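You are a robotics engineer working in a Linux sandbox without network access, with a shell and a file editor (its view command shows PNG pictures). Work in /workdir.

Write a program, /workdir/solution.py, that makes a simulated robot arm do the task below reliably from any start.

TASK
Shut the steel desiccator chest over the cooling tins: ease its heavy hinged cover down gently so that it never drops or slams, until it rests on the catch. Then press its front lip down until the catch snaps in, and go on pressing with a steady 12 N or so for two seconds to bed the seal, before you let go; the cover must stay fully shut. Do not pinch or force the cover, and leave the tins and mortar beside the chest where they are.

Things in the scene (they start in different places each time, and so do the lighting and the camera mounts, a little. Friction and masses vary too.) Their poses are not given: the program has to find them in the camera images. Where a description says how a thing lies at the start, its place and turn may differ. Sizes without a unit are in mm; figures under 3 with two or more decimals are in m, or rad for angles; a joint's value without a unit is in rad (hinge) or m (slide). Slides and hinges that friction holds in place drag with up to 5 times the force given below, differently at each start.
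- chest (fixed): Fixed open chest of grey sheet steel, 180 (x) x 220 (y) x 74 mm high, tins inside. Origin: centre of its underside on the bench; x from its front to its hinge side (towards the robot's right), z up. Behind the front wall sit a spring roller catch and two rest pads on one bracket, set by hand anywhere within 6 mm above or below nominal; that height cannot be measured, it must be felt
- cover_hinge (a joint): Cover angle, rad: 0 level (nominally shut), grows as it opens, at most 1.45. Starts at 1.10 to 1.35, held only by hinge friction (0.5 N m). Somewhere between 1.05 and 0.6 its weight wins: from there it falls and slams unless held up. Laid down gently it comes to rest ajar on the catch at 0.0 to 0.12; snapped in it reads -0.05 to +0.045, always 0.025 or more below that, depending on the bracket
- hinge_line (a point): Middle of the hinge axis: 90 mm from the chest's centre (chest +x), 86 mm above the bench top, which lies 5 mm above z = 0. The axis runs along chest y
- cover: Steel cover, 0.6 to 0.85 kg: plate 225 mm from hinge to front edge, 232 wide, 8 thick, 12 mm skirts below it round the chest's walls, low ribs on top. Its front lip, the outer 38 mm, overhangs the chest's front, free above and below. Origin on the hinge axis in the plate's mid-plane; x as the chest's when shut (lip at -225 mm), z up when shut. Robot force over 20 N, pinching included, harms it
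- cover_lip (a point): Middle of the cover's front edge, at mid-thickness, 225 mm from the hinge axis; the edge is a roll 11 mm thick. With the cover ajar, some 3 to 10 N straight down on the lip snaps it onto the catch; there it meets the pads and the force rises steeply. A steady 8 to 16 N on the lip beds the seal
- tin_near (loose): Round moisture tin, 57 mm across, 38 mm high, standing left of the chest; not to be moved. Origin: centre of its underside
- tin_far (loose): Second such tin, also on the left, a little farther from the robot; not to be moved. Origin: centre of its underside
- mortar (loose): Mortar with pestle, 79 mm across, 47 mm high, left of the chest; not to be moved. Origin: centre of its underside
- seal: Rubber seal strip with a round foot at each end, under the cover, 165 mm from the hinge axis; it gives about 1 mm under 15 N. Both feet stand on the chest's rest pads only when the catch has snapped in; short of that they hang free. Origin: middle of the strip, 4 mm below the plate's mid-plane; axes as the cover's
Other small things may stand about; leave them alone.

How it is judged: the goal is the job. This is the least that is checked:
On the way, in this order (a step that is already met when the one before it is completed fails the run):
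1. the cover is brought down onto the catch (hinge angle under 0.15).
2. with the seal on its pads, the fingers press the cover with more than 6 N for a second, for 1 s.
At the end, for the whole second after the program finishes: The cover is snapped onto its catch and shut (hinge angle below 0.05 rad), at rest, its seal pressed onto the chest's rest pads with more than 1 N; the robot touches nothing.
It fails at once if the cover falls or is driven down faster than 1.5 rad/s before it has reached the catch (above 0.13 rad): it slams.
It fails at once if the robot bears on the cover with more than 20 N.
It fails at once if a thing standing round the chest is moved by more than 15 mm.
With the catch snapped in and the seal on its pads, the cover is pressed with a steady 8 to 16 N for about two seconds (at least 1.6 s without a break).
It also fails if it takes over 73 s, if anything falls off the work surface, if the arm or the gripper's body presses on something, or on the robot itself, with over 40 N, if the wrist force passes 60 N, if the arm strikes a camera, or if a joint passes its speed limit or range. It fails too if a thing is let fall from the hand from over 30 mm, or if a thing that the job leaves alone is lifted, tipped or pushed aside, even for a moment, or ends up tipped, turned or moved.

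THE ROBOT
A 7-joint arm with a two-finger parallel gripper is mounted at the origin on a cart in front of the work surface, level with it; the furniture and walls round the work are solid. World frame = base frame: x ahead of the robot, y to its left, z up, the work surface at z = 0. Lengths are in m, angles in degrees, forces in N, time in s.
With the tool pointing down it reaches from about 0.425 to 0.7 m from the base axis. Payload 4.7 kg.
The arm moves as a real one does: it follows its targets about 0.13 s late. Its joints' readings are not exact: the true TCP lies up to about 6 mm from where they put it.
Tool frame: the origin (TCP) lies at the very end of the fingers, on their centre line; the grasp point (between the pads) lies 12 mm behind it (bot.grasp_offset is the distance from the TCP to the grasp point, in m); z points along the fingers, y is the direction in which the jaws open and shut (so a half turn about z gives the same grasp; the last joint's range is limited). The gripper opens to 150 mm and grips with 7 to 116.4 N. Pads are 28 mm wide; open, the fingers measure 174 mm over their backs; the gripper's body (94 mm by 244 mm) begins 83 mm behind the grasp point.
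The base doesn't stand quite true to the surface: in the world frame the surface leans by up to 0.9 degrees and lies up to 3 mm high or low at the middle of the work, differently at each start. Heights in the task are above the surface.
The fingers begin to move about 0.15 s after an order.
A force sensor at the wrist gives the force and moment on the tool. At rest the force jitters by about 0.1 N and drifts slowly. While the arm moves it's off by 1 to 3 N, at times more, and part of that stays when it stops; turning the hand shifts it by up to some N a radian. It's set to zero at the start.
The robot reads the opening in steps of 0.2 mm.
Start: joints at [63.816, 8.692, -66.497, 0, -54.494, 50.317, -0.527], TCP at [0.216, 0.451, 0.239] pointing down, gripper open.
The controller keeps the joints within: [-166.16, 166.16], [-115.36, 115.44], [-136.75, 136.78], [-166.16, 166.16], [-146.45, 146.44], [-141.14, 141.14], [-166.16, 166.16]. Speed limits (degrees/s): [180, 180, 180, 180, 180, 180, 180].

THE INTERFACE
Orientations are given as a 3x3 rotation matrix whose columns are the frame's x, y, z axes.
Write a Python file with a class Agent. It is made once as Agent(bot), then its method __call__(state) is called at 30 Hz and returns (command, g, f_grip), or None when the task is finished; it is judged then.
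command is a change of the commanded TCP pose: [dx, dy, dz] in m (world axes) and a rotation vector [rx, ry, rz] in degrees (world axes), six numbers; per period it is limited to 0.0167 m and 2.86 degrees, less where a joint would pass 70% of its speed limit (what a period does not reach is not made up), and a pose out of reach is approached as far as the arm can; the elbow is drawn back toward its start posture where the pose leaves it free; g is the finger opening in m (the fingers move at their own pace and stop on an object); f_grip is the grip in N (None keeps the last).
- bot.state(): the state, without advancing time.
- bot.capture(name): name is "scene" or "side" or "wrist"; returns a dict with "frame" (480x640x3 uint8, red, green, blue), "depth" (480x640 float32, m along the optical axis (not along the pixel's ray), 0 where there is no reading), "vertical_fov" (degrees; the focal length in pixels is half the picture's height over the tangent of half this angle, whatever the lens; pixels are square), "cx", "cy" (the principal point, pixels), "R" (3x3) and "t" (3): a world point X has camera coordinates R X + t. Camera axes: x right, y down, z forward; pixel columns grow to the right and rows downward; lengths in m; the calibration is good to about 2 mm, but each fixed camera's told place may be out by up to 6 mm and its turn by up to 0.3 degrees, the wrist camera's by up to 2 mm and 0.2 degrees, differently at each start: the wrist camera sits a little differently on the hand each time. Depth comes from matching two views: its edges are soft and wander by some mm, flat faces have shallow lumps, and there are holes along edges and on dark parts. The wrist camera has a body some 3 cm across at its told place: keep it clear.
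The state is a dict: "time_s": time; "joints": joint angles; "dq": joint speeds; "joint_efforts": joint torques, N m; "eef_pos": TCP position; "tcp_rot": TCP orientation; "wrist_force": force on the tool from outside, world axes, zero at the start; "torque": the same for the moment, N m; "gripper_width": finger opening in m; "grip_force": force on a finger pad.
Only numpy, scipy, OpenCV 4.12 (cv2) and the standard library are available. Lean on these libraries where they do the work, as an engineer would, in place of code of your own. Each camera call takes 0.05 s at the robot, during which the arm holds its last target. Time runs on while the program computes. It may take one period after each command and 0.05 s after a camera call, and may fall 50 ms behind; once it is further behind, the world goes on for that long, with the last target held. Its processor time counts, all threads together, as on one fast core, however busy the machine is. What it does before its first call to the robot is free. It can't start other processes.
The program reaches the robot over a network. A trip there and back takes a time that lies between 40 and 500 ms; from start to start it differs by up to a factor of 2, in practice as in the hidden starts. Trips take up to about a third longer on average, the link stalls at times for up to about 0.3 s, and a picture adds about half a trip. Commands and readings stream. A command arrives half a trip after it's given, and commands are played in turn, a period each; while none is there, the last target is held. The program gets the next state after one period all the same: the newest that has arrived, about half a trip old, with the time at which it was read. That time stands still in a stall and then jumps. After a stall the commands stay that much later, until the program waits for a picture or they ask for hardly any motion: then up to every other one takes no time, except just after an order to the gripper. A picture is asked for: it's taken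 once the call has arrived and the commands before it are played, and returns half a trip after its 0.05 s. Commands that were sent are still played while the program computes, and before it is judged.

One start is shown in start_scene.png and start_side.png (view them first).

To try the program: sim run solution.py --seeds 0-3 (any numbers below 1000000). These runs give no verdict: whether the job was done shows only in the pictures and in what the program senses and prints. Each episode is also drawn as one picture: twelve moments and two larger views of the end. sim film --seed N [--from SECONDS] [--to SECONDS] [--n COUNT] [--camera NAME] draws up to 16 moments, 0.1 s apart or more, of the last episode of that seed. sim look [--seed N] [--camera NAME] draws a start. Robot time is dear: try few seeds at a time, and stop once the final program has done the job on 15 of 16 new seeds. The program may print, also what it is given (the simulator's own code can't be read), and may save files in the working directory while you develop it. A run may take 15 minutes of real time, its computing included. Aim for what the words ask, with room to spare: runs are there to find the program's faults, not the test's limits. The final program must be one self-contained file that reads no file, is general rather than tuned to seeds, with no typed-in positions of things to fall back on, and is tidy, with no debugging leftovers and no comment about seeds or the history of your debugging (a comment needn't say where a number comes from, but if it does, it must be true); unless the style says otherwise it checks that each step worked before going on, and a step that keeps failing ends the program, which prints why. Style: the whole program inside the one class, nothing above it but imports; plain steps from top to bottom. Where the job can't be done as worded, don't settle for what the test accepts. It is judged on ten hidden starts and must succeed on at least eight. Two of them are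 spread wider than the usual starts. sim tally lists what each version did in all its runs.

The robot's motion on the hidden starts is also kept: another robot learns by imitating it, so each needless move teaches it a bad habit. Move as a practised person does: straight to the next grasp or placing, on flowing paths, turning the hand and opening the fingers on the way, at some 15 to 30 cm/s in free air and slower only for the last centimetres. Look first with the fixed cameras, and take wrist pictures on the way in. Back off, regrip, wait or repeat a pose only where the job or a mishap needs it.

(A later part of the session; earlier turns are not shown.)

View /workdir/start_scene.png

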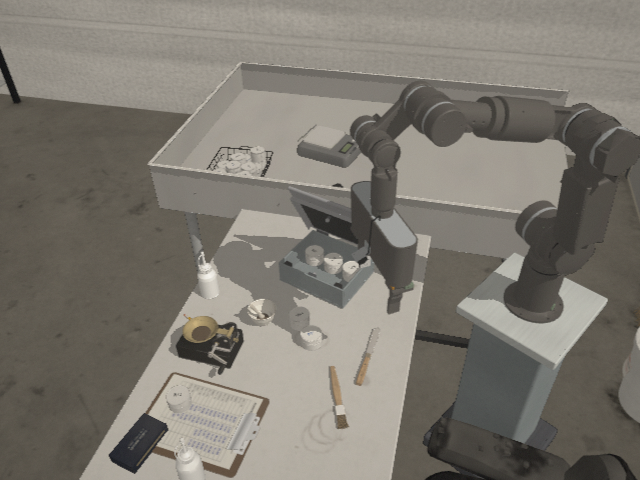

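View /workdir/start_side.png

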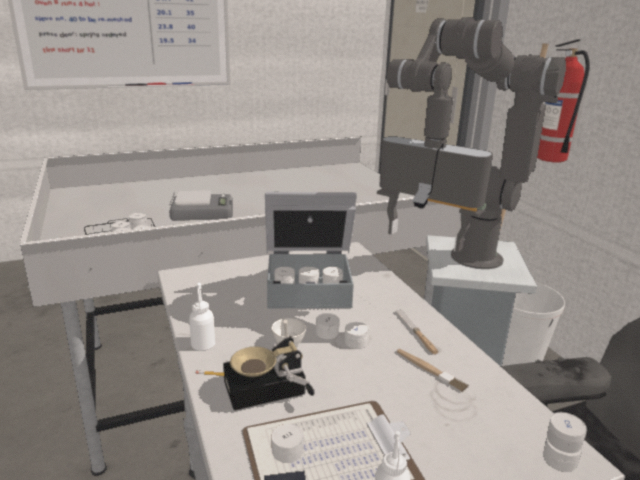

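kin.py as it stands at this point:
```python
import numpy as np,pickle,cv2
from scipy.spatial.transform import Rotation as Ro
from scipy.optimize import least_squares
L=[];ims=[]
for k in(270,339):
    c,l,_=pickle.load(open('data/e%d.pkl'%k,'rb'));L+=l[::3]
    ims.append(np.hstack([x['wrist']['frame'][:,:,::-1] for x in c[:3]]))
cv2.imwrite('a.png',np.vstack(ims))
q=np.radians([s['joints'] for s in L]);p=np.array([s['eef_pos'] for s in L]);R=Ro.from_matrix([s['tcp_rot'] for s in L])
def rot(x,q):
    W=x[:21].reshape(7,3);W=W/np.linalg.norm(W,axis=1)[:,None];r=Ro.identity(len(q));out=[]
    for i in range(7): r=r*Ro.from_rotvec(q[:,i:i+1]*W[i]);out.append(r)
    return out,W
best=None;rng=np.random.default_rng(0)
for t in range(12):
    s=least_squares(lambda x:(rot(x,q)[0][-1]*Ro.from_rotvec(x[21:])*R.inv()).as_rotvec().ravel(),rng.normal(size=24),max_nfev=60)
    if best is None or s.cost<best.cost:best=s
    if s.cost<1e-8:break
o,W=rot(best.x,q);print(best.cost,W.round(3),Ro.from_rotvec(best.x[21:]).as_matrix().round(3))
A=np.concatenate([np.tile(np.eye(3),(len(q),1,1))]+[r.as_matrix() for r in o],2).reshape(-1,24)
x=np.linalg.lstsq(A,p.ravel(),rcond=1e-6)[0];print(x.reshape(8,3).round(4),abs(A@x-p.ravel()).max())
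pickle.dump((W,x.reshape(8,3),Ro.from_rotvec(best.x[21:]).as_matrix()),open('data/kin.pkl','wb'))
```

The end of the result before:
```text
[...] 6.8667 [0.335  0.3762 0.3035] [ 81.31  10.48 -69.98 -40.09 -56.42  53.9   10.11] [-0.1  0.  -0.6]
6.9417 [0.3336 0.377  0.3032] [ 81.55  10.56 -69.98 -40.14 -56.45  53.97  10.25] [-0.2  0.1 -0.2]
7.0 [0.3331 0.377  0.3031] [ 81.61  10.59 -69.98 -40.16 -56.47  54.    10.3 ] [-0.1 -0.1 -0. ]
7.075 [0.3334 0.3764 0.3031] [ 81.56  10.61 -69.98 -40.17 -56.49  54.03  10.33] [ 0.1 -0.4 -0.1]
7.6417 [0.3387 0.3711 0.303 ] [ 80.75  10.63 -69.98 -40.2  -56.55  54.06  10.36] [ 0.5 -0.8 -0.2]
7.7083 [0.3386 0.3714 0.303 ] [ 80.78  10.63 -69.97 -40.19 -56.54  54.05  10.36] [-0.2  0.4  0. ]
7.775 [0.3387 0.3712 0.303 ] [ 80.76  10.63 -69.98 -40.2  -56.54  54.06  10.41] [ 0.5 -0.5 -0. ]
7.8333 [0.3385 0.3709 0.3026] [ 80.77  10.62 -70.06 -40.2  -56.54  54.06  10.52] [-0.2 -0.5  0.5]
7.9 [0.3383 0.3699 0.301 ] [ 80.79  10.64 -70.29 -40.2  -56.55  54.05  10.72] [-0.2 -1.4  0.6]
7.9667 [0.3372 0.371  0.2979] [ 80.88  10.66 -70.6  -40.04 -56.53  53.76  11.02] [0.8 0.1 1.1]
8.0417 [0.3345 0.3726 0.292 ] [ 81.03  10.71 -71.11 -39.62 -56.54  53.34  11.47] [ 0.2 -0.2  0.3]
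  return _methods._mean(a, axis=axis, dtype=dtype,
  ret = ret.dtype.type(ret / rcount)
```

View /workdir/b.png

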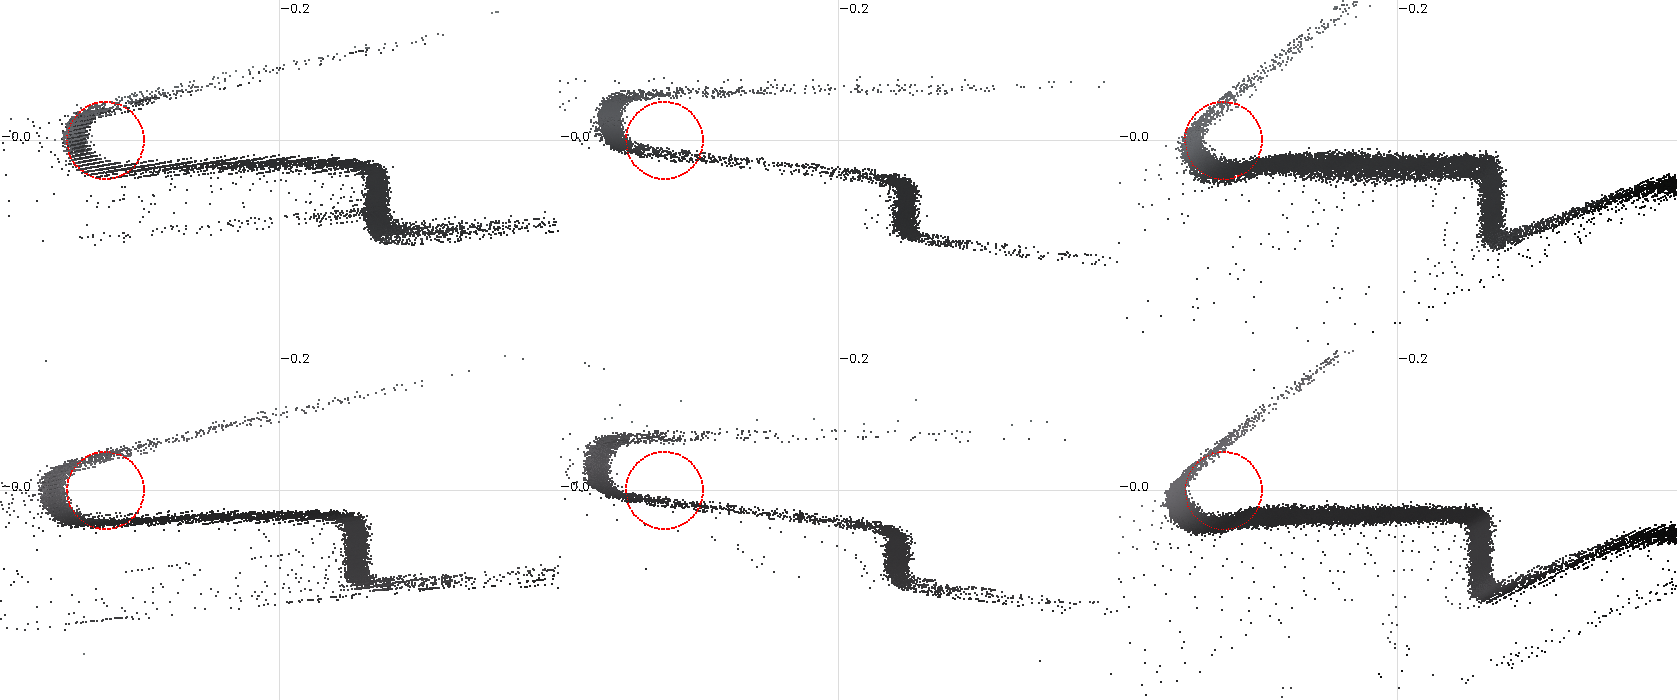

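```bash
cd /workdir; cat > solution.py <<'E'
import itertools

import numpy as np
from scipy import ndimage
from scipy.optimize import least_squares
from scipy.spatial import cKDTree
from scipy.spatial.transform import Rotation, Slerp


class Agent:
    """Shuts the chest: the lip rides down loosely between the fingers, then is pressed home.

    The chest frame has its origin in the middle of the hinge line and the chest's axes.
    A chest estimate is [x, y, z, yaw, pitch, roll, cover angle]. Units: m, rad, N, s.
    """

    DT = 1 / 30
    HINGE_HEIGHT = 0.091
    LIP = 0.225             # hinge axis to the centre of the rolled edge
    ROLL = 0.0055           # radius of the rolled edge
    PLAY = 0.003            # room left to the lip between the pads, so that it is not pinched
    ENTRY_GAP = 0.045       # finger opening for sliding over the lip
    PRESS_RADIUS = 0.206    # hinge axis to the TCP while pressing
    PRESS_FORCE = 12.0
    GRIP = 7.0
    SHOULDER = np.array([0, 0, 0.241])
    HAND_LENGTH = 0.362     # last bending joint to the TCP
    EASY_REACH = 0.78       # shoulder to that joint; the stretched arm makes 0.829

    # Flat faces for the wrist camera: (on the cover, axis of the normal, low corner, high corner).
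    FACES = {
        "bench": (False, 2, (-0.300, -0.100, -0.086), (-0.195, 0.100, -0.086)),
        "floor": (False, 2, (-0.140, -0.090, -0.075), (-0.100, 0.090, -0.075)),
        "front": (False, 0, (-0.180, -0.095, -0.075), (-0.180, 0.095, -0.025)),
        "back": (False, 0, (-0.005, -0.090, -0.060), (-0.005, 0.090, -0.025)),
        "side": (False, 1, (-0.150, 0.106, -0.060), (-0.020, 0.106, -0.025)),
        "lining": (True, 2, (-0.140, -0.085, -0.006), (-0.030, 0.085, -0.006)),
        "skirt": (True, 0, (-0.187, -0.095, -0.012), (-0.187, 0.095, -0.007)),
        "lip": (True, 2, (-0.216, -0.095, -0.004), (-0.195, 0.095, -0.004)),
    }

    class Failed(Exception):
        """A step could not be done."""

    def __init__(self, bot):
        self.bot = bot
        self.steps = self.job()

    def __call__(self, state):
        self.fresh = not hasattr(self, "state") or state["time_s"] > self.state["time_s"]
        self.state = state
        try:
            return next(self.steps, None)
        except self.Failed as reason:
            print("Stopped:", reason)
            return None

    def job(self):
        self.gap = self.state["gripper_width"]
        self.adopt_measured_pose()
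        points = self.find_chest()
        self.choose_hold(points)
        yield from self.cage_lip()
        yield from self.lower_cover()
        yield from self.move_above_lip()
        yield from self.press_home()
        yield from self.withdraw()
        print("The cover is shut and its seal bedded.")

    # ---- The steps, in order ----

    def find_chest(self):
        """Find the raised cover with the fixed cameras; returns all that they see."""
        for _ in range(3):
            points = np.vstack([self.cloud("scene"), self.cloud("side")])
            high = points[(points[:, 2] > 0.15) & (points[:, 2] < 0.33) & (points[:, 0] > 0)]
            distance = np.hypot(high[:, 0], high[:, 1])
            on_hand = (abs(self.rot.inv().apply(high - self.pos))[:, :2] < (0.07, 0.14)).all(1)
            high = high[(distance > 0.3) & (distance < 1.0) & ~on_hand]
            cells = tuple(((high[:, :2] + 1) / 0.01).astype(int).T)
            counts = np.zeros((200, 200))
            np.add.at(counts, cells, 1)
            labels = ndimage.label(counts >= 5, np.ones((3, 3)))[0][cells]
            sizes = np.bincount(labels)
            for label in np.argsort(-sizes):
                if label > 0 and sizes[label] > 500:
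                    self.chest = self.chest_from_cover(high[labels == label])
                    if self.chest is not None:
                        return points
        raise self.Failed("the fixed cameras show no open cover")

    def choose_hold(self, points):
        """Choose the place along the lip and the hand's slope and lean, for reach and clearance."""
        local = self.to_local(points, self.chest)
        things = points[((local > (-0.5, -0.25, -0.06)) & (local < (-0.2, 0.15, 0.12))).all(1)]
        things = things[cKDTree(things).query_ball_point(things, 0.008, return_length=True) >= 4]

        def cost(hold):
            self.along, self.slope, self.lean = hold
            poses = [self.view_pose()] + [self.hold_pose(a) for a in np.linspace(self.chest[6], 0, 5)]
            reach = max(np.linalg.norm(pos - rot.apply([0, 0, self.HAND_LENGTH]) - self.SHOULDER)
                        for pos, rot in poses)
            pos, rot = poses[-1]
            near = (things - pos) @ rot.as_matrix()
            body = self.box_distance(near, (0, 0, -0.16), (0.047, 0.122, 0.065))
            finger = self.box_distance(near, (0, self.cage_gap(0) / 2 + 0.008, -0.045), (0.014, 0.008, 0.045))
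            crowding = max(0.025 - body, 0) + max(0.025 - finger, 0)
            return (100 * max(reach - self.EASY_REACH, 0) + 60 * crowding
                    + 5 * abs(self.along) + 4 * self.lean + 3 * self.slope)

        holds = itertools.product(np.linspace(0, -0.075, 4), np.radians([50, 56, 62]), np.radians([0, 6, 12, 20]))
        self.along, self.slope, self.lean = min(holds, key=cost)

    def cage_lip(self):
        """Take a wrist picture on the way in, slide the fingers over the lip and narrow them."""
        for _ in range(3):
            pos, rot = self.view_pose()
            via = np.append((self.pos[:2] + pos[:2]) / 2, pos[2])
            self.gap = self.ENTRY_GAP
            for pose in self.curve([via, pos], rot, 0.2):
                yield self.command(*pose)
            yield from self.wait(0.1)
            if not self.refine_chest(self.cloud("wrist", stride=3)):
                reason = "the wrist camera cannot make out the chest"
                continue
            yield from self.wait(self.DT)
            self.adopt_measured_pose()
            self.zero = self.state["wrist_force"]
            pos, rot = self.hold_pose(self.chest[6])
            entry = pos - rot.apply([0, 0, 0.07])
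            for pose in self.curve([entry, (entry + pos) / 2, pos], rot, 0.1):
                if self.load() > 8:
                    break
                if np.linalg.norm(self.pos - pos) < 0.012:
                    self.gap = self.cage_gap(self.chest[6])
                yield self.command(*pose)
            else:
                for _ in range(45):
                    if (abs(self.state["gripper_width"] - self.gap) < 0.001
                            and np.linalg.norm(self.state["eef_pos"] - pos) < 0.01):
                        return
                    yield from self.wait(self.DT)
            reason = "the fingers do not go over the lip"
            self.gap = self.ENTRY_GAP
            for pose in self.curve([entry], rot, 0.1):
                yield self.command(*pose)
        raise self.Failed(reason)

    def lower_cover(self):
        """Follow the lip's arc: the upper finger tips the cover over, the lower one carries it."""
        angles, rate = [self.chest[6]], 0.0
        while angles[-1] > -0.005:
            rate = min(rate + 1.0 * self.DT, np.interp(angles[-1], [-0.005, 0.03, 0.12, 0.3], [0.06, 0.16, 0.18, 0.42]))
            angles.append(angles[-1] - rate * self.DT)
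        poses = [self.hold_pose(angle) for angle in angles]
        track = self.to_local(np.array([pos for pos, _ in poses]), self.chest)[:, ::2]
        widen = 0.0
        for angle, (pos, rot) in zip(angles, poses):
            if self.load() > 15:
                raise self.Failed("the cover resists being lowered")
            outward = self.to_world(self.on_arc(angle, 1)) - self.to_world(self.on_arc(angle, 0))
            if self.fresh:
                # Keep to the arc in spite of the play in the joints, but give way if the lip wedges.
                here = self.to_local(self.state["eef_pos"], self.chest)[::2]
                nearest = track[np.argmin(np.linalg.norm(track - here, axis=1))]
                wedging = (self.state["wrist_force"] - self.zero) @ outward - 5
                drift = np.linalg.norm(nearest) - np.linalg.norm(here)
                widen += (0.002 * wedging if wedging > 0 else 1.2 * drift) * self.DT
            self.gap = self.cage_gap(max(angle - 0.03, 0))
            yield self.command(pos + widen * outward, rot)

    def move_above_lip(self):
        """Slip the lower finger out from under the lip and bring the closed fingers over it."""
        start = self.to_local(self.pos, self.chest)
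        above = np.array([-self.PRESS_RADIUS, self.along, 0.041])
        way = [start + (-0.03, 0, 0.0), start + (-0.04, 0, 0.045), above + (-0.005, 0, 0.02), above]
        for pose in self.curve([self.to_world(point) for point in way], self.rot, 0.09):
            lower_tip = self.pos + self.rot.apply([0, self.gap / 2, 0])
            if self.to_local(lower_tip, self.chest)[2] > 0.02:
                self.gap = 0.0
            yield self.command(*pose)
        for _ in range(45):
            if self.state["gripper_width"] < 0.003:
                return
            yield from self.wait(self.DT)
        raise self.Failed("the fingers do not close above the lip")

    def press_home(self):
        """Snap the catch in and bed the seal; a cover that is caught does not rise with the hand."""
        ajar = yield from self.touch_lip()
        for snap_force in (self.PRESS_FORCE, 14.0, 15.5):
            yield from self.press(snap_force, 0.2)
            yield from self.press(self.PRESS_FORCE, 2.0)
            released = yield from self.ease_off()
            if released < ajar - 0.003:
                return
        raise self.Failed("the catch does not snap in")

    def withdraw(self):
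        """Lift the hand clear and check that the cover has stayed down."""
        for pose in self.curve([self.pos + (0, 0, 0.06)], self.rot, 0.1):
            yield self.command(*pose)
        yield from self.wait(0.1)
        local = self.to_local(self.cloud("wrist", stride=3), self.chest)
        top = local[((local > (-0.215, -0.1, -0.02)) & (local < (-0.15, 0.1, 0.04))).all(1)]
        if len(top) < 50 or np.median((top[:, 2] - 0.004) / -top[:, 0]) > 0.065:
            raise self.Failed("the cover does not look shut")

    # ---- Feeling ----

    def load(self):
        return np.linalg.norm(self.state["wrist_force"] - self.zero)

    def pressure(self):
        return self.state["wrist_force"][2] - self.zero[2]

    def height(self):
        return self.to_local(self.state["eef_pos"], self.chest)[2]

    def sink(self, speed):
        """One period straight down; the hand waits while no new readings come."""
        if self.height() < -0.02:
            raise self.Failed("no cover is felt under the fingers")
        return self.command(self.pos - (0, 0, speed * self.DT * self.fresh), self.rot)

    def touch_lip(self):
        """Go down to the lip, zeroing the force sensor on the way; returns the height of contact."""
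        readings = []
        while True:
            if self.fresh:
                readings.append(self.state["wrist_force"])
            self.zero = np.median(readings[-25:], axis=0)
            if self.pressure() > (1.5 if len(readings) > 8 else 4):
                return self.height()
            yield self.sink(0.01)

    def press(self, force, duration):
        """Hold the downward force near the one given for the duration, without a break."""
        began = since = self.state["time_s"]
        while self.state["time_s"] - since < duration:
            error = force - self.pressure()
            if self.state["time_s"] - began > 15:
                raise self.Failed("the force on the lip does not settle")
            yield self.sink(0.0003 * error)
            if abs(error) > 2:
                since = self.state["time_s"]

    def ease_off(self):
        """Rise until the lip is unloaded; returns the height there."""
        for _ in range(90):
            if self.pressure() < 1.5:
                return self.height()
            yield self.sink(-0.012)
        raise self.Failed("the hand does not come free of the cover")

    # ---- Seeing ----

    def cloud(self, camera, stride=1):
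        """World points of a new depth picture."""
        shot = self.bot.capture(camera)
        focal = shot["depth"].shape[0] / 2 / np.tan(np.radians(shot["vertical_fov"]) / 2)
        rows, cols = stride * np.array(np.nonzero(shot["depth"][::stride, ::stride]))
        rays = np.c_[(cols - shot["cx"]) / focal, (rows - shot["cy"]) / focal, np.ones(len(rows))]
        return (rays * shot["depth"][rows, cols, None] - shot["t"]) @ shot["R"]

    def chest_from_cover(self, points):
        """Chest estimate from a plane through the points; None unless they look like the open cover."""
        plate = points
        for tolerance in (0.02, 0.012, 0.008):
            centre = plate.mean(0)
            normal = np.linalg.svd(plate - centre, full_matrices=False)[2][2]
            plate = points[abs((points - centre) @ normal) < tolerance]
            if len(plate) < len(points) / 2:
                return None
        normal *= np.sign(normal[2])
        angle, yaw = np.arccos(normal[2]), np.arctan2(normal[1], normal[0])
        down, across, _ = Rotation.from_euler("ZY", [yaw, angle]).as_matrix().T
        ends = np.percentile((plate - centre) @ across, [1, 99])
        if not (0.95 < angle < 1.5 and 0.17 < np.ptp(ends) < 0.27):
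            return None
        middle = centre + ends.mean() * across + 0.006 * normal
        hinge = middle + down * (self.HINGE_HEIGHT - middle[2]) / down[2]
        return np.r_[hinge, yaw, 0, 0, angle]

    def refine_chest(self, points):
        """Fit the chest's faces to a wrist cloud; tells whether they fit."""
        def misfits(chest):
            return {name: self.to_local(seen[name], chest, on_cover)[:, axis] - low[axis]
                    for name, (on_cover, axis, low, _) in self.FACES.items()}

        def residuals(chest):
            prior = (chest - self.chest) * (0.3, 0.3, 0.3, 0.1, 0.3, 0.3, 0.05)
            return np.concatenate([*misfits(chest).values(), prior])

        chest, seen = self.chest, {}
        for tolerance in (0.02, 0.012, 0.007, 0.004):
            local = [self.to_local(points, chest, on_cover) for on_cover in (False, True)]
            for name, (on_cover, axis, low, high) in self.FACES.items():
                band = tolerance * np.eye(3)[axis]
                inside = points[((local[on_cover] > low - band) & (local[on_cover] < high + band)).all(1)]
                seen[name] = inside[::len(inside) // 120 + 1]
            chest = least_squares(residuals, chest, loss="soft_l1", f_scale=0.001, ftol=1e-3).x
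        good = {name for name, misfit in misfits(chest).items() if np.sum(abs(misfit) < 0.002) >= 20}
        fits = "lip" in good and bool(good & {"front", "back"}) and bool(good & {"bench", "floor"})
        if fits:
            self.chest = chest
        return fits

    # ---- Geometry ----

    @staticmethod
    def to_local(points, chest, on_cover=False):
        """World points in the chest's frame, or in the cover's."""
        turn = Rotation.from_euler("ZYX", chest[3:6])
        if on_cover:
            turn = turn * Rotation.from_rotvec([0, chest[6], 0])
        return (points - chest[:3]) @ turn.as_matrix()

    def to_world(self, point):
        return self.chest[:3] + Rotation.from_euler("ZYX", self.chest[3:6]).apply(point)

    @staticmethod
    def box_distance(points, centre, half_size):
        """Least distance of the points from a box, negative inside it."""
        beyond = abs(points - centre) - half_size
        return np.min(np.linalg.norm(beyond.clip(0), axis=1) + beyond.max(1).clip(max=0), initial=1.0)

    def on_arc(self, angle, radius):
        return np.array([-radius * np.cos(angle), self.along, radius * np.sin(angle)])

    def hand_turn(self, slope):
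        """Fingers pointing to the hinge side, the slope below level; tool +y is the lower finger."""
        level = Rotation.from_matrix([[0, 0, 1], [-1, 0, 0], [0, -1, 0]])
        return Rotation.from_euler("ZYX", self.chest[3:6]) * level * Rotation.from_euler("XY", [-slope, -self.lean])

    def hand_slope(self, angle):
        """The hand turns with the cover at first, then stays steep to keep its body off the bench."""
        return 0.05 * np.logaddexp(angle / 0.05, self.slope / 0.05)

    @staticmethod
    def lip_depth(angle):
        """How far behind the fingertips the roll lies; it only slides outwards, so it cannot wedge."""
        return np.interp(angle, [0, 0.15, 0.7], [0.015, 0.019, 0.023])

    def cage_gap(self, angle):
        """Opening at which the upper fingertip clears the plate, even if the lip lies 8 mm too deep."""
        skew = self.hand_slope(angle) - angle
        return self.ROLL + (self.ROLL + self.PLAY + (self.lip_depth(angle) + 0.008) * np.sin(skew)) / np.cos(skew)

    def hold_pose(self, angle):
        """TCP pose that has the roll on the lower pad when the cover stands at this angle."""
        rot = self.hand_turn(self.hand_slope(angle))
        seat = [0, self.cage_gap(angle) / 2 - self.ROLL, -self.lip_depth(angle)]
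        return self.to_world(self.on_arc(angle, self.LIP)) - rot.apply(seat), rot

    def view_pose(self):
        """Just short of the lip, where the wrist camera sees the cover's underside and the chest."""
        angle = self.chest[6] - 0.25
        return self.to_world(self.on_arc(angle, self.LIP + 0.05)), self.hand_turn(angle + 0.1)

    # ---- Moving ----

    def adopt_measured_pose(self):
        self.pos, self.rot = self.state["eef_pos"], Rotation.from_matrix(self.state["tcp_rot"])

    def command(self, pos, rot):
        """The order that takes the target to this pose."""
        change = np.r_[pos - self.pos, (rot * self.rot.inv()).as_rotvec(degrees=True)]
        self.pos, self.rot = pos, rot
        return change, self.gap, self.GRIP

    def wait(self, duration):
        for _ in range(round(duration / self.DT)):
            yield self.command(self.pos, self.rot)

    def curve(self, controls, rot, speed):
        """Poses, a period apart, along a Bezier curve that starts and ends softly at this mean speed."""
        path = BPoly(np.array([self.pos, *controls])[:, None], [0, 1])
        grid = np.linspace(0, 1, 50)
        length = np.r_[0, np.cumsum(np.linalg.norm(np.diff(path(grid), axis=0), axis=1))]
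        duration = max(length[-1] / speed, (rot * self.rot.inv()).magnitude() / 0.7, 0.3)
        share = (1 - np.cos(np.linspace(0, np.pi, round(duration / self.DT) + 1)[1:])) / 2
        turns = Slerp([0, 1], Rotation.concatenate([self.rot, rot]))(share)
        return zip(path(np.interp(share * length[-1], length, grid)), turns)
E
sed -i 's/^from scipy.optimize/from scipy.interpolate import BPoly\nfrom scipy.optimize/' solution.py
cat > devtail.py <<'E'

import pickle
Base=Agent
class Agent(Base):
    def __init__(s,bot): Base.__init__(s,bot); s.log=[]; s.cl=[]
    def cloud(s,c,stride=1):
        P=Base.cloud(s,c,stride)
        if c=='wrist': s.cl.append(P)
        return P
    def refine_chest(s,P):
        a=s.chest;r=Base.refine_chest(s,P);print('chest',s.chest.round(3),'d',(s.chest-a).round(3),r,'hold',np.round([s.along,np.degrees(s.slope),np.degrees(s.lean)],3));return r
    def __call__(s,st):
        r=Base.__call__(s,st)
        g=s.steps;n='end'
        while g is not None and g.gi_frame is not None:
            if g.__name__!='wait': n=g.__name__
            g=g.gi_yieldfrom
        s.log.append(dict(st,ph=n,cmd=s.pos,gap=s.gap,zero=getattr(s,'zero',np.zeros(3))))
        if r is None:
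            f='data/r_%d_%d.pkl'%tuple(np.round(s.chest[:2]*1000));pickle.dump((s.log,s.chest,s.cl),open(f,'wb'));o=[]
            for k,v in itertools.groupby(s.log,lambda x:x['ph']):
                v=list(v);o.append('%s %.1fs F%.1f g%.1f h%.1f'%(k[:6],v[0]['time_s'],max(np.linalg.norm(x['wrist_force']-x['zero']) for x in v),max(x['grip_force'] for x in v),1e3*s.to_local(v[-1]['eef_pos'],s.chest)[2]))
            l=s.to_local(s.cl[-1],s.chest);t=l[((l>(-.215,-.1,-.02))&(l<(-.15,.1,.04))).all(1)]
            print(f,' | '.join(o),'ang %.3f'%np.median((t[:,2]-.004)/-t[:,0]))
        return r
E
cat > show.py <<'E'
import pickle,sys,numpy as np
from solution import *
np.set_printoptions(suppress=True,linewidth=200)
l,c,_=pickle.load(open(sys.argv[1],'rb'));R=Rotation.from_euler('ZYX',c[3:6]).as_matrix()
for x in l[::int(sys.argv[4])]:
  if float(sys.argv[2])<=x['time_s']<=float(sys.argv[3]):
    print('%.2f'%x['time_s'],x['ph'][:5],(Agent.to_local(x['cmd'],c)*1e3).round(1)[::2],(Agent.to_local(x['eef_pos'],c)*1e3).round(1),'%.1f %.1f g%.1f'%(x['gap']*1e3,x['gripper_width']*1e3,x['grip_force']),(x['wrist_force']@R).round(1))
E
cat solution.py devtail.py > dev.py; sim run dev.py --seeds 3; python3 show.py $(ls -t data/r_*|head -1) 1.5 40 3
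```

```text
seed 3: ran (22.87 s)
  peaks (forces smoothed over 0.04 s; joint_speed as a share of its limit): {'wrist_N': 11.5, 'joint_speed': 0.23}
  printed:
    chest [ 0.504  0.264  0.089 -0.509 -0.005  0.002  1.244] d [-0.008 -0.005 -0.002  0.022 -0.005  0.002  0.003] True hold [ 0. 50.  0.]
    The cover is shut and its seal bedded.
    data/r_504_264.pkl cage_l 0.0s F5.8 g1.7 h194.0 | lower_ 3.0s F5.7 g1.9 h1.8 | move_a 7.0s F5.4 g1.8 h45.8 | touch_ 8.1s F3.6 g0.0 h22.2 | press 10.2s F11.7 g5.7 h3.6 | ease_o 19.8s F11.6 g5.7 h3.7 | withdr 20.7s F1.8 g0.2 h65.6 | end 21.4s F1.6 g0.0 h68.0 ang -0.022
seed 3 drawn, picture: /workdir/pics/film_9_3.png
1 run
1.69 cage_ [-145.6  238.2] [-146.9   13.   237.4] 45.0 45.1 g0.0 [ 0.1  0.2 -0. ]
1.80 cage_ [-139.6  240. ] [-146.2   13.1  237.2] 45.0 45.1 g0.0 [-0.3 -0.1 -0.4]
1.89 cage_ [-130.   242.2] [-144.    12.9  237.9] 45.0 45.1 g0.0 [-0.  -0.  -0.7]
1.99 cage_ [-117.3  243.8] [-140.2   12.   238.7] 45.0 45.1 g0.0 [-0.   0.4  0.1]
2.09 cage_ [-102.6  242.6] [-133.     9.5  238. ] 45.0 45.1 g0.0 [-0.3  0.  -0.7]
2.20 cage_ [-88.5 236.2] [-118.7    6.4  239.7] 45.0 45.1 g0.0 [-0.4  0.3  0.3]
2.29 cage_ [-78.  225.1] [-105.9    4.1  239. ] 45.0 45.1 g0.0 [0.4 0.2 0.9]
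2.40 cage_ [-71.4 213. ] [-90.1   2.6 235.8] 45.0 45.1 g0.0 [-0.2 -0.6  1.6]
2.49 cage_ [-67.3 202.7] [-76.2   1.2 229.8] 45.0 45.1 g0.0 [ 0.1 -0.5  0.8]
2.60 cage_ [-64.7 195.4] [-67.   -1.  217.4] 14.0 45.1 g0.0 [-0.5  0.  -0.9]
2.70 cage_ [-63.6 192. ] [-62.6  -1.  207.2] 14.0 45.1 g0.0 [ 1.6 -0.2 -1.2]
2.80 cage_ [-63.5 191.8] [-61.2  -0.6 199.5] 14.0 40.3 g0.0 [ 1.  -0.3 -0.8]
2.90 cage_ [-63.5 191.8] [-60.8  -0.3 195.5] 14.0 21.6 g0.0 [ 0.4 -0.1 -0.7]
2.99 cage_ [-63.5 191.8] [-61.8   0.1 194. ] 14.0 15.1 g0.0 [-0.2 -0.8  0.2]
3.10 lower [-64.1 191.5] [-61.9   1.  192.7] 14.0 14.1 g0.0 [ 0.2 -0.3 -0.2]
3.19 lower [-66.7 190.6] [-61.7   0.8 192.1] 14.0 13.9 g0.0 [ 0.3  0.1 -0.1]
3.30 lower [-71.1 189.1] [-61.6   0.5 190.5] 14.0 13.9 g0.0 [ 2.4 -0.4  0.6]
3.40 lower [-77.6 187. ] [-64.2   1.  187. ] 14.0 13.9 g0.0 [ 0.8  0.4 -0.7]
3.49 lower [-85.5 184.2] [-66.3   1.2 186. ] 14.0 13.9 g1.8 [ 5.6 -0.9 -1.4]
3.59 lower [-93.3 180.8] [-71.9   1.5 184.9] 14.0 13.9 g1.5 [ 4.3 -0.8 -0.5]
3.70 lower [-101.1  177.1] [-80.6   1.7 181.8] 14.1 13.9 g1.4 [ 4.2 -0.3 -0.9]
3.80 lower [-108.6  173. ] [-88.8   1.8 178.5] 14.2 14.1 g1.3 [ 3.7  0.2 -0.8]
3.90 lower [-115.9  168.4] [-96.9   1.9 174.8] 14.4 14.1 g1.3 [ 3.6 -0.2 -0.3]
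3.99 lower [-123.1  163.6] [-104.1    2.   171. ] 14.8 14.1 g1.2 [ 3.7 -0.3 -0.2]
4.10 lower [-130.   158.2] [-112.5    2.1  167.2] 15.5 14.3 g1.1 [ 3.  -0.1 -0.2]
4.20 lower [-136.6  152.4] [-119.8    2.2  164.2] 16.5 14.5 g1.0 [3.8 0.3 0.3]
4.30 lower [-142.8  146.2] [-127.1    2.3  159. ] 17.6 15.1 g1.0 [ 2.6 -0.3  0.5]
4.40 lower [-148.8  139.7] [-133.9    2.4  153.5] 18.9 15.7 g1.0 [ 1.3 -0.7  2.1]
4.49 lower [-154.5  132.9] [-139.8    2.5  148.1] 20.2 16.6 g0.9 [ 0.4 -0.5  2.6]
4.60 lower [-160.   126.1] [-146.3    3.3  140.5] 21.6 18.0 g1.0 [ 0.3 -0.8  2.4]
4.69 lower [-165.4  119.1] [-151.6    3.6  134.1] 23.0 19.1 g0.6 [0.9 0.9 2. ]
4.79 lower [-170.4  111.9] [-156.7    2.7  127.6] 24.4 20.4 g0.6 [0.8 1.  1.3]
4.89 lower [-175.1  104.5] [-161.     1.6  121.2] 25.8 21.8 g0.6 [0.3 1.4 1.4]
5.00 lower [-179.6   97. ] [-165.3    0.7  114.2] 27.3 23.3 g0.8 [0.8 0.1 1.9]
5.10 lower [-183.7   89.3] [-170.7    0.6  106.4] 28.8 24.6 g0.7 [ 0.1 -0.4  1.5]
5.20 lower [-187.5   81.4] [-175.8    0.5   98.4] 30.4 26.2 g0.6 [-0.2 -0.3  1.3]
5.30 lower [-190.8   73.4] [-180.3    0.5   90.5] 32.0 27.5 g0.6 [0.  0.  0.9]
5.40 lower [-193.7   65.2] [-184.3    0.5   82.5] 33.7 29.0 g0.5 [-0.2  0.1  1.5]
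5.49 lower [-196.1   56.9] [-187.5    0.6   75. ] 35.5 30.6 g0.3 [ 0.3 -0.1  0.6]
5.60 lower [-198.    49.2] [-190.9    0.6   66.2] 37.2 32.3 g0.5 [-0.3 -0.   1. ]
5.70 lower [-199.4   42.4] [-193.5    0.6   57.9] 38.8 34.0 g0.4 [-0.9  0.3  1.1]
5.80 lower [-200.3   36.4] [-195.5    0.6   50.1] 40.3 35.9 g0.3 [-0.3 -0.1  0.2]
5.89 lower [-201.    31.2] [-196.9    0.6   43.7] 41.3 37.4 g0.1 [-0.3  0.2  0.4]
5.99 lower [-201.6   26.7] [-198.     0.8   37.5] 42.1 39.0 g0.1 [-0.1 -0.1  0.3]
6.09 lower [-202.2   22.9] [-199.     1.3   32. ] 42.8 40.3 g0.3 [-0.1 -0.4  0.6]
6.19 lower [-202.6   19.5] [-199.9    1.8   27.3] 43.4 41.3 g0.2 [ 0.3 -0.4  0.6]
6.30 lower [-203.    16.1] [-200.8    2.3   22.9] 44.1 42.2 g0.1 [-0.1  0.   0.4]
6.40 lower [-203.2   12.8] [-201.1    2.    19.5] 44.7 43.0 g0.2 [0.1 0.6 0.1]
6.50 lower [-203.4    9.5] [-201.2    1.4   16.1] 45.4 43.5 g0.2 [-0.1  0.1  0.5]
6.59 lower [-203.6    6.3] [-201.3    1.1   13.1] 46.0 44.1 g0.2 [0.1 0.3 0.8]
6.70 lower [-203.7    3.4] [-201.5    0.9    9.5] 46.1 44.9 g0.1 [-0.2  0.2  0.4]
6.79 lower [-203.8    1.1] [-201.6    0.7    6.6] 46.1 45.5 g0.2 [0.1 0.2 0.2]
6.89 lower [-203.8   -0.5] [-201.7    0.6    3.6] 46.1 46.0 g0.2 [ 0.1 -0.  -0.1]
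7.00 move_ [-203.9   -1.4] [-201.8    0.5    1. ] 46.1 46.0 g0.2 [0.2 0.  0.3]
7.10 move_ [-207.8   -1.1] [-201.9    0.5   -0.8] 46.1 46.0 g0.2 [0.1 0.1 0.2]
7.19 move_ [-215.4    1.5] [-202.     0.4   -1.7] 46.1 46.0 g0.2 [ 1.1 -0.1  0.3]
7.30 move_ [-223.7    9. ] [-204.4    0.3   -2.4] 46.1 46.2 g1.6 [3.8 0.8 2.3]
7.32 move_ [-228.7   21.3] [-205.1    0.1   -2.5] 46.1 46.2 g1.8 [4.2 1.1 3.2]
7.50 move_ [-227.8   35. ] [-219.7    0.9    1.4] 46.1 46.0 g0.0 [ 0.1  1.1 -0.3]
7.60 move_ [-221.    45.7] [-224.6   -0.1    7.5] 0.0 46.0 g0.0 [-0.2 -0.7 -0.6]
7.70 move_ [-211.3   47.9] [-227.1   -0.2   18.5] 0.0 46.0 g0.0 [-0.1 -0.7 -1. ]
7.79 move_ [-206.8   43.2] [-227.5    0.8   31.2] 0.0 46.0 g0.0 [-0.3 -0.6  0.7]
7.90 move_ [-206.   41.] [-224.6    1.2   41.4] 0.0 37.2 g0.0 [-3.4 -0.   1.5]
8.00 move_ [-206.   41.] [-213.2   -0.    46. ] 0.0 17.0 g0.0 [-0.  -1.1  0.9]
8.10 touch [-206.    40.7] [-202.3    0.    45.1] 0.0 2.3 g0.0 [6.3 2.5 0.5]
8.20 touch [-206.    39.7] [-201.1   -3.6   43. ] 0.0 0.6 g0.0 [ 0.1 -1.4 -0.6]
8.30 touch [-206.    38.7] [-202.4    0.6   41.4] 0.0 0.6 g0.0 [ 0.3 -0.   0.7]
8.40 touch [-206.    37.7] [-202.8    1.1   40.5] 0.0 0.6 g0.0 [ 0.6 -1.2  0.5]
8.49 touch [-206.    36.7] [-202.3    0.7   39.9] 0.0 0.6 g0.0 [ 0.5 -0.6 -0.1]
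8.60 touch [-206.    35.7] [-203.     0.8   39.2] 0.0 0.6 g0.0 [ 0.3 -0.1 -0.1]
8.70 touch [-206.    34.7] [-203.5    0.8   38.6] 0.0 0.6 g0.0 [ 0.1 -0.  -0.1]
8.80 touch [-206.    33.7] [-203.7    0.7   37.4] 0.0 0.6 g0.0 [ 0.1 -0.3  0. ]
8.90 touch [-206.    32.7] [-204.     0.8   35.9] 0.0 0.6 g0.0 [ 0.3 -0.1 -0.2]
9.00 touch [-206.    31.7] [-204.     0.7   34.5] 0.0 0.6 g0.0 [ 0.6 -0.1 -0.2]
9.10 touch [-206.1   30.7] [-204.     0.6   33.3] 0.0 0.6 g0.0 [ 0.4  0.2 -0.1]
9.20 touch [-206.1   29.7] [-204.     0.6   32.2] 0.0 0.6 g0.0 [ 0.2 -0.1 -0.1]
9.30 touch [-206.1   28.7] [-204.1    0.6   31.1] 0.0 0.6 g0.0 [ 0.1 -0.2  0.2]
9.40 touch [-206.1   27.7] [-204.1    0.6   30.1] 0.0 0.6 g0.0 [ 0.1 -0.2  0.1]
9.49 touch [-206.1   26.7] [-204.1    0.6   29.2] 0.0 0.6 g0.0 [ 0.2 -0.2  0. ]
9.60 touch [-206.1   25.7] [-204.1    0.6   28.1] 0.0 0.6 g0.0 [ 0.2 -0.2  0.2]
9.69 touch [-206.1   24.7] [-204.2    0.6   27.2] 0.0 0.6 g0.0 [ 0.3 -0.2  0.1]
9.80 touch [-206.1   23.7] [-204.2    0.6   26.1] 0.0 0.6 g0.0 [ 0.2 -0.1  0.1]
9.90 touch [-206.1   22.7] [-204.2    0.6   25.1] 0.0 0.6 g0.0 [ 0.3 -0.2  0.2]
9.99 touch [-206.1   21.7] [-204.2    0.6   24.2] 0.0 0.6 g0.0 [ 0.2 -0.2 -0.3]
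10.10 touch [-206.1   20.7] [-204.3    0.6   23.1] 0.0 0.6 g0.0 [ 0.3  0.2 -0. ]
10.19 touch [-206.1   19.7] [-204.3    0.6   22.2] 0.0 0.6 g0.0 [ 0.2 -0.   0. ]
10.30 press [-206.1   19.4] [-204.3    0.6   21.8] 0.0 0.6 g2.2 [-1.1 -0.7  4.7]
10.39 press [-206.1   19.2] [-204.3    0.6   21.2] 0.0 0.6 g3.3 [-1.5 -0.8  6.9]
10.49 press [-206.1   19.1] [-204.4    0.6   20.3] 0.0 0.6 g3.3 [-1.5 -1.   6.8]
10.60 press [-206.1   18.9] [-204.4    0.6   19.9] 0.0 0.6 g3.3 [-1.4 -0.7  6.6]
10.70 press [-206.1   18.7] [-204.5    0.6   19.6] 0.0 0.6 g3.2 [-1.3 -0.8  6.6]
10.80 press [-206.1   18.6] [-204.5    0.6   19.5] 0.0 0.6 g3.2 [-1.4 -0.8  6.5]
10.89 press [-206.1   18.4] [-204.5    0.6   19.3] 0.0 0.6 g3.2 [-1.3 -0.8  6.3]
11.00 press [-206.1   18.2] [-204.5    0.6   19.1] 0.0 0.6 g3.1 [-1.2 -0.7  6.3]
11.08 press [-206.1   18.1] [-204.5    0.6   18.9] 0.0 0.6 g3.1 [-1.3 -0.6  6.1]
11.20 press [-206.1   18. ] [-204.5    0.6   18.7] 0.0 0.6 g3.0 [-1.4 -0.7  6.2]
11.30 press [-206.1   17.8] [-204.5    0.6   18.6] 0.0 0.6 g3.0 [-1.3 -0.9  6. ]
11.39 press [-206.1   17.6] [-204.5    0.6   18.4] 0.0 0.6 g3.0 [-1.4 -0.9  6.1]
11.49 press [-206.1   17.5] [-204.5    0.6   18.3] 0.0 0.6 g2.9 [-1.4 -1.   6. ]
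11.60 press [-206.1   17.3] [-204.6    0.6   18. ] 0.0 0.6 g2.9 [-1.3 -1.   5.7]
11.69 press [-206.1   17.1] [-204.6    0.6   17.9] 0.0 0.6 g2.8 [-1.5 -0.7  5.6]
11.79 press [-206.1   16.9] [-204.6    0.6   17.6] 0.0 0.6 g2.7 [-1.4 -0.8  5.5]
11.90 press [-206.1   16.7] [-204.6    0.6   17.4] 0.0 0.6 g2.7 [-1.3 -0.9  5.3]
11.99 press [-206.1   16.5] [-204.6    0.6   17.2] 0.0 0.6 g2.6 [-1.3 -0.7  5.1]
12.09 press [-206.1   16.2] [-204.6    0.6   17. ] 0.0 0.6 g2.5 [-1.3 -0.7  5. ]
12.20 press [-206.1   16. ] [-204.6    0.6   16.7] 0.0 0.6 g2.4 [-1.4 -0.9  4.8]
12.30 press [-206.1   15.8] [-204.6    0.7   16.3] 0.0 0.6 g2.3 [-1.3 -0.9  4.7]
12.40 press [-206.1   15.6] [-204.7    0.7   15.8] 0.0 0.6 g2.1 [-1.1 -0.8  4.4]
12.50 press [-206.1   15.3] [-204.7    0.7   15.5] 0.0 0.6 g2.0 [-1.  -0.8  4. ]
12.60 press [-206.1   15.1] [-204.7    0.7   15.1] 0.0 0.6 g1.8 [-1.5 -0.9  3.8]
12.70 press [-206.1   14.8] [-204.7    0.7   14.8] 0.0 0.6 g1.7 [-1.3 -0.9  3.4]
12.80 press [-206.1   14.6] [-204.7    0.7   14.6] 0.0 0.6 g1.6 [-1.3 -1.   3.1]
12.90 press [-206.1   14.3] [-204.7    0.7   14.3] 0.0 0.6 g1.5 [-1.5 -0.8  2.9]
12.99 press [-206.1   14. ] [-204.7    0.7   14. ] 0.0 0.6 g1.4 [-1.5 -0.9  2.7]
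13.10 press [-206.1   13.8] [-204.8    0.7   13.7] 0.0 0.6 g1.3 [-1.4 -1.   2.5]
13.19 press [-206.1   13.5] [-204.8    0.7   13.5] 0.0 0.6 g1.1 [-1.5 -1.   2.1]
13.30 press [-206.1   13.2] [-204.8    0.7   13.2] 0.0 0.6 g1.0 [-1.4 -0.9  2.1]
13.40 press [-206.1   12.9] [-204.7    0.7   13. ] 0.0 0.6 g0.9 [-1.2 -0.7  1.9]
13.50 press [-206.2   12.6] [-204.5    0.8   12.7] 0.0 0.6 g0.8 [-0.9 -0.1  1.5]
13.59 press [-206.2   12.3] [-204.3    0.8   12.4] 0.0 0.6 g0.7 [-0.7 -0.1  1. ]
13.70 press [-206.2   11.9] [-204.1    0.8   12. ] 0.0 0.6 g0.5 [-0.5  0.3  1. ]
13.80 press [-206.2   11.6] [-204.     0.7   11.7] 0.0 0.6 g0.4 [-0.4  0.2  0.8]
13.90 press [-206.2   11.3] [-204.     0.6   11.4] 0.0 0.6 g0.2 [-0.1  0.3  0.4]
14.00 press [-206.2   10.9] [-203.7    0.3   11. ] 0.0 0.6 g0.1 [-0.2  0.   0.3]
14.10 press [-206.2   10.6] [-203.1    0.1   10.7] 0.0 0.6 g0.0 [-0.3 -0.   0. ]
14.19 press [-206.2   10.2] [-202.    -0.1   10.4] 0.0 0.6 g0.0 [ 0.   0.  -0.1]
14.30 press [-206.2    9.8] [-201.5   -0.4   10. ] 0.0 0.6 g0.0 [-0.3 -0.1 -0.4]
14.40 press [-206.2    9.5] [-201.6   -0.4    9.8] 0.0 0.6 g0.0 [ 0.2 -0.4 -0. ]
14.50 press [-206.2    9.1] [-202.1    0.     9.3] 0.0 0.6 g0.0 [-0.2 -0.  -0.2]
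14.60 press [-206.2    8.7] [-202.9    0.3    9. ] 0.0 0.6 g0.0 [ 0.1 -0.3 -0.1]
14.70 press [-206.2    8.4] [-203.5    0.4    8.6] 0.0 0.6 g0.0 [-0.1 -0.1 -0. ]
14.80 press [-206.2    8. ] [-203.8    0.4    8.2] 0.0 0.6 g0.0 [ 0.2 -0.2 -0.1]
14.90 press [-206.2    7.6] [-204.1    0.5    7.9] 0.0 0.6 g0.0 [ 0.1 -0.3 -0.2]
14.93 press [-206.2    7.5] [-204.1    0.5    7.8] 0.0 0.6 g0.0 [ 0.1 -0.2  0. ]
14.93 press [-206.2    7.5] [-204.1    0.5    7.8] 0.0 0.6 g0.0 [ 0.1 -0.2  0. ]
15.19 press [-206.2    7.3] [-204.2    0.5    7.1] 0.0 0.6 g0.0 [ 0.3 -0.1 -0.1]
15.30 press [-206.2    6.9] [-204.2    0.5    7. ] 0.0 0.6 g0.0 [ 0.2 -0.2 -0. ]
15.40 press [-206.2    6.5] [-204.2    0.5    6.9] 0.0 0.6 g0.0 [ 0.2 -0.1 -0. ]
15.50 press [-206.2    6.2] [-204.2    0.4    6.4] 0.0 0.6 g0.0 [ 0.3  0.  -0.1]
15.59 press [-206.2    5.8] [-204.2    0.5    6. ] 0.0 0.6 g0.0 [ 0.3 -0.3 -0.2]
15.70 press [-206.2    5.4] [-204.2    0.4    5.6] 0.0 0.6 g0.0 [ 0.5  0.  -0. ]
15.80 press [-206.2    5.1] [-204.2    0.4    5.4] 0.0 0.6 g0.6 [ 0.1 -0.2  1.2]
15.90 press [-206.2    4.8] [-204.2    0.4    5.3] 0.0 0.6 g1.5 [-0.7 -0.4  3.1]
15.99 press [-206.2    4.6] [-204.2    0.5    5.1] 0.0 0.6 g2.0 [-0.6 -0.5  3.9]
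16.10 press [-206.2    4.3] [-204.2    0.5    4.8] 0.0 0.6 g2.7 [-1.1 -0.6  5.2]
16.20 press [-206.2    4.2] [-204.2    0.4    4.7] 0.0 0.6 g3.1 [-1.1 -0.6  6.1]
16.30 press [-206.2    4. ] [-204.2    0.4    4.6] 0.0 0.6 g3.3 [-1.  -0.5  6.8]
16.39 press [-206.2    3.8] [-204.2    0.4    4.5] 0.0 0.6 g3.5 [-1.2 -0.6  7.2]
16.50 press [-206.2    3.7] [-204.2    0.5    4.4] 0.0 0.6 g3.9 [-1.1 -0.9  7.7]
16.59 press [-206.2    3.6] [-204.2    0.4    4.3] 0.0 0.6 g4.0 [-1.2 -0.8  8.1]
16.70 press [-206.2    3.5] [-204.2    0.4    4.2] 0.0 0.6 g4.2 [-1.3 -0.8  8.5]
16.80 press [-206.2    3.4] [-204.2    0.4    4.2] 0.0 0.6 g4.3 [-1.2 -0.7  8.4]
16.89 press [-206.2    3.3] [-204.2    0.4    4.1] 0.0 0.6 g4.4 [-1.5 -0.8  8.7]
16.99 press [-206.2    3.2] [-204.2    0.4    4.1] 0.0 0.6 g4.5 [-1.2 -0.6  9. ]
17.10 press [-206.2    3.1] [-204.2    0.4    4. ] 0.0 0.6 g4.7 [-1.2 -0.6  9.3]
17.20 press [-206.2    3. ] [-204.2    0.4    4. ] 0.0 0.6 g4.8 [-1.3 -0.4  9.6]
17.30 press [-206.2    2.9] [-204.2    0.4    4. ] 0.0 0.6 g4.9 [-1.2 -0.5  9.8]
17.40 press [-206.2    2.8] [-204.2    0.4    3.9] 0.0 0.6 g5.0 [-1.4 -0.5  9.7]
17.50 press [-206.2    2.8] [-204.2    0.4    3.9] 0.0 0.6 g5.0 [-1.3 -0.4 10.1]
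17.59 press [-206.2    2.7] [-204.2    0.4    3.9] 0.0 0.6 g5.1 [-1.2 -0.3 10.1]
17.69 press [-206.2    2.7] [-204.2    0.4    3.8] 0.0 0.6 g5.2 [-1.1 -0.3 10.4]
17.80 press [-206.2    2.6] [-204.2    0.4    3.8] 0.0 0.6 g5.3 [-1.3 -0.3 10.7]
17.89 press [-206.2    2.6] [-204.2    0.4    3.8] 0.0 0.6 g5.3 [-1.2 -0.3 10.8]
18.00 press [-206.2    2.5] [-204.2    0.4    3.7] 0.0 0.6 g5.4 [-1.1 -0.1 10.8]
18.10 press [-206.2    2.5] [-204.2    0.4    3.7] 0.0 0.6 g5.4 [-1.2 -0.3 10.9]
18.20 press [-206.2    2.5] [-204.2    0.4    3.7] 0.0 0.6 g5.5 [-1.2 -0.1 11.1]
18.30 press [-206.2    2.4] [-204.2    0.4    3.7] 0.0 0.6 g5.5 [-1.2 -0.  11. ]
18.40 press [-206.2    2.4] [-204.2    0.4    3.7] 0.0 0.6 g5.6 [-1.2 -0.2 11.2]
18.50 press [-206.2    2.4] [-204.2    0.4    3.7] 0.0 0.6 g5.6 [-1.2 -0.1 11.2]
18.60 press [-206.2    2.4] [-204.2    0.4    3.6] 0.0 0.6 g5.6 [-1.1 -0.1 11.3]
18.69 press [-206.2    2.3] [-204.2    0.4    3.6] 0.0 0.6 g5.6 [-1.1 -0.  11.3]
18.80 press [-206.2    2.3] [-204.2    0.4    3.6] 0.0 0.6 g5.7 [-1.2 -0.1 11.4]
18.90 press [-206.2    2.3] [-204.2    0.4    3.6] 0.0 0.6 g5.7 [-1.  -0.1 11.6]
19.00 press [-206.2    2.3] [-204.2    0.4    3.6] 0.0 0.6 g5.7 [-0.9  0.  11.5]
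19.10 press [-206.2    2.3] [-204.2    0.4    3.6] 0.0 0.6 g5.7 [-1.  -0.  11.5]
19.20 press [-206.2    2.2] [-204.3    0.4    3.6] 0.0 0.6 g5.3 [-0.6 -0.1 10.4]
19.29 press [-206.2    2.2] [-204.3    0.4    3.6] 0.0 0.6 g5.4 [-1.  -0.3 10.8]
19.39 press [-206.2    2.2] [-204.3    0.4    3.6] 0.0 0.6 g5.5 [-1.  -0.2 11. ]
19.50 press [-206.2    2.1] [-204.3    0.4    3.6] 0.0 0.6 g5.6 [-1.1 -0.3 11.3]
19.60 press [-206.2    2.1] [-204.3    0.4    3.6] 0.0 0.6 g5.6 [-1.1 -0.2 11.3]
19.69 press [-206.2    2.1] [-204.3    0.4    3.6] 0.0 0.6 g5.7 [-1.  -0.1 11.4]
19.79 ease_ [-206.2    2.9] [-204.3    0.4    3.6] 0.0 0.6 g5.7 [-1.  -0.1 11.6]
19.90 ease_ [-206.2    4.1] [-204.3    0.4    3.6] 0.0 0.6 g5.7 [-1.2 -0.1 11.5]
20.00 ease_ [-206.2    5.3] [-204.3    0.4    3.6] 0.0 0.6 g5.7 [-1.2 -0.  11.6]
20.10 ease_ [-206.2    6.5] [-204.3    0.4    3.6] 0.0 0.6 g5.7 [-0.9 -0.1 11.3]
20.20 ease_ [-206.2    7.7] [-204.3    0.4    3.6] 0.0 0.6 g5.6 [-1.   0.1 11.3]
20.30 ease_ [-206.2    8.9] [-204.3    0.5    3.6] 0.0 0.6 g5.6 [-1.1  0.2 11.3]
20.40 ease_ [-206.2   10.1] [-204.3    0.5    3.6] 0.0 0.6 g5.6 [-1.   0.3 11.2]
20.49 ease_ [-206.2   11.3] [-204.3    0.5    3.6] 0.0 0.6 g4.4 [-0.   0.4  9.1]
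20.60 ease_ [-206.2   12.5] [-204.3    0.5    3.7] 0.0 0.6 g2.8 [-0.6  0.   5.9]
20.70 withd [-206.1   13.7] [-204.2    0.3    3.8] 0.0 0.6 g0.2 [-0.4  1.   0.2]
20.79 withd [-206.1   20.3] [-203.    -1.8    5.9] 0.0 0.6 g0.0 [ 0.4 -1.2 -1. ]
20.90 withd [-206.   33.] [-203.5   -0.6   10.1] 0.0 0.6 g0.0 [-0.2  0.4 -0.6]
20.99 withd [-206.    48.5] [-203.1   -0.5   16.7] 0.0 0.6 g0.0 [ 0.1 -0.1 -1.1]
21.10 withd [-205.9   62.6] [-203.3    0.2   29.9] 0.0 0.6 g0.0 [-0.1 -0.1 -0.4]
21.19 withd [-205.8   71.5] [-203.6    0.7   43.7] 0.0 0.6 g0.0 [ 0.5  0.7 -0.2]
21.30 withd [-205.8   73.3] [-204.1    0.9   58.8] 0.0 0.6 g0.0 [0.2 0.  0.4]
21.40 end [-205.8   73.3] [-204.5    0.9   68. ] 0.0 0.6 g0.0 [-0.1  0.1  1.6]
```

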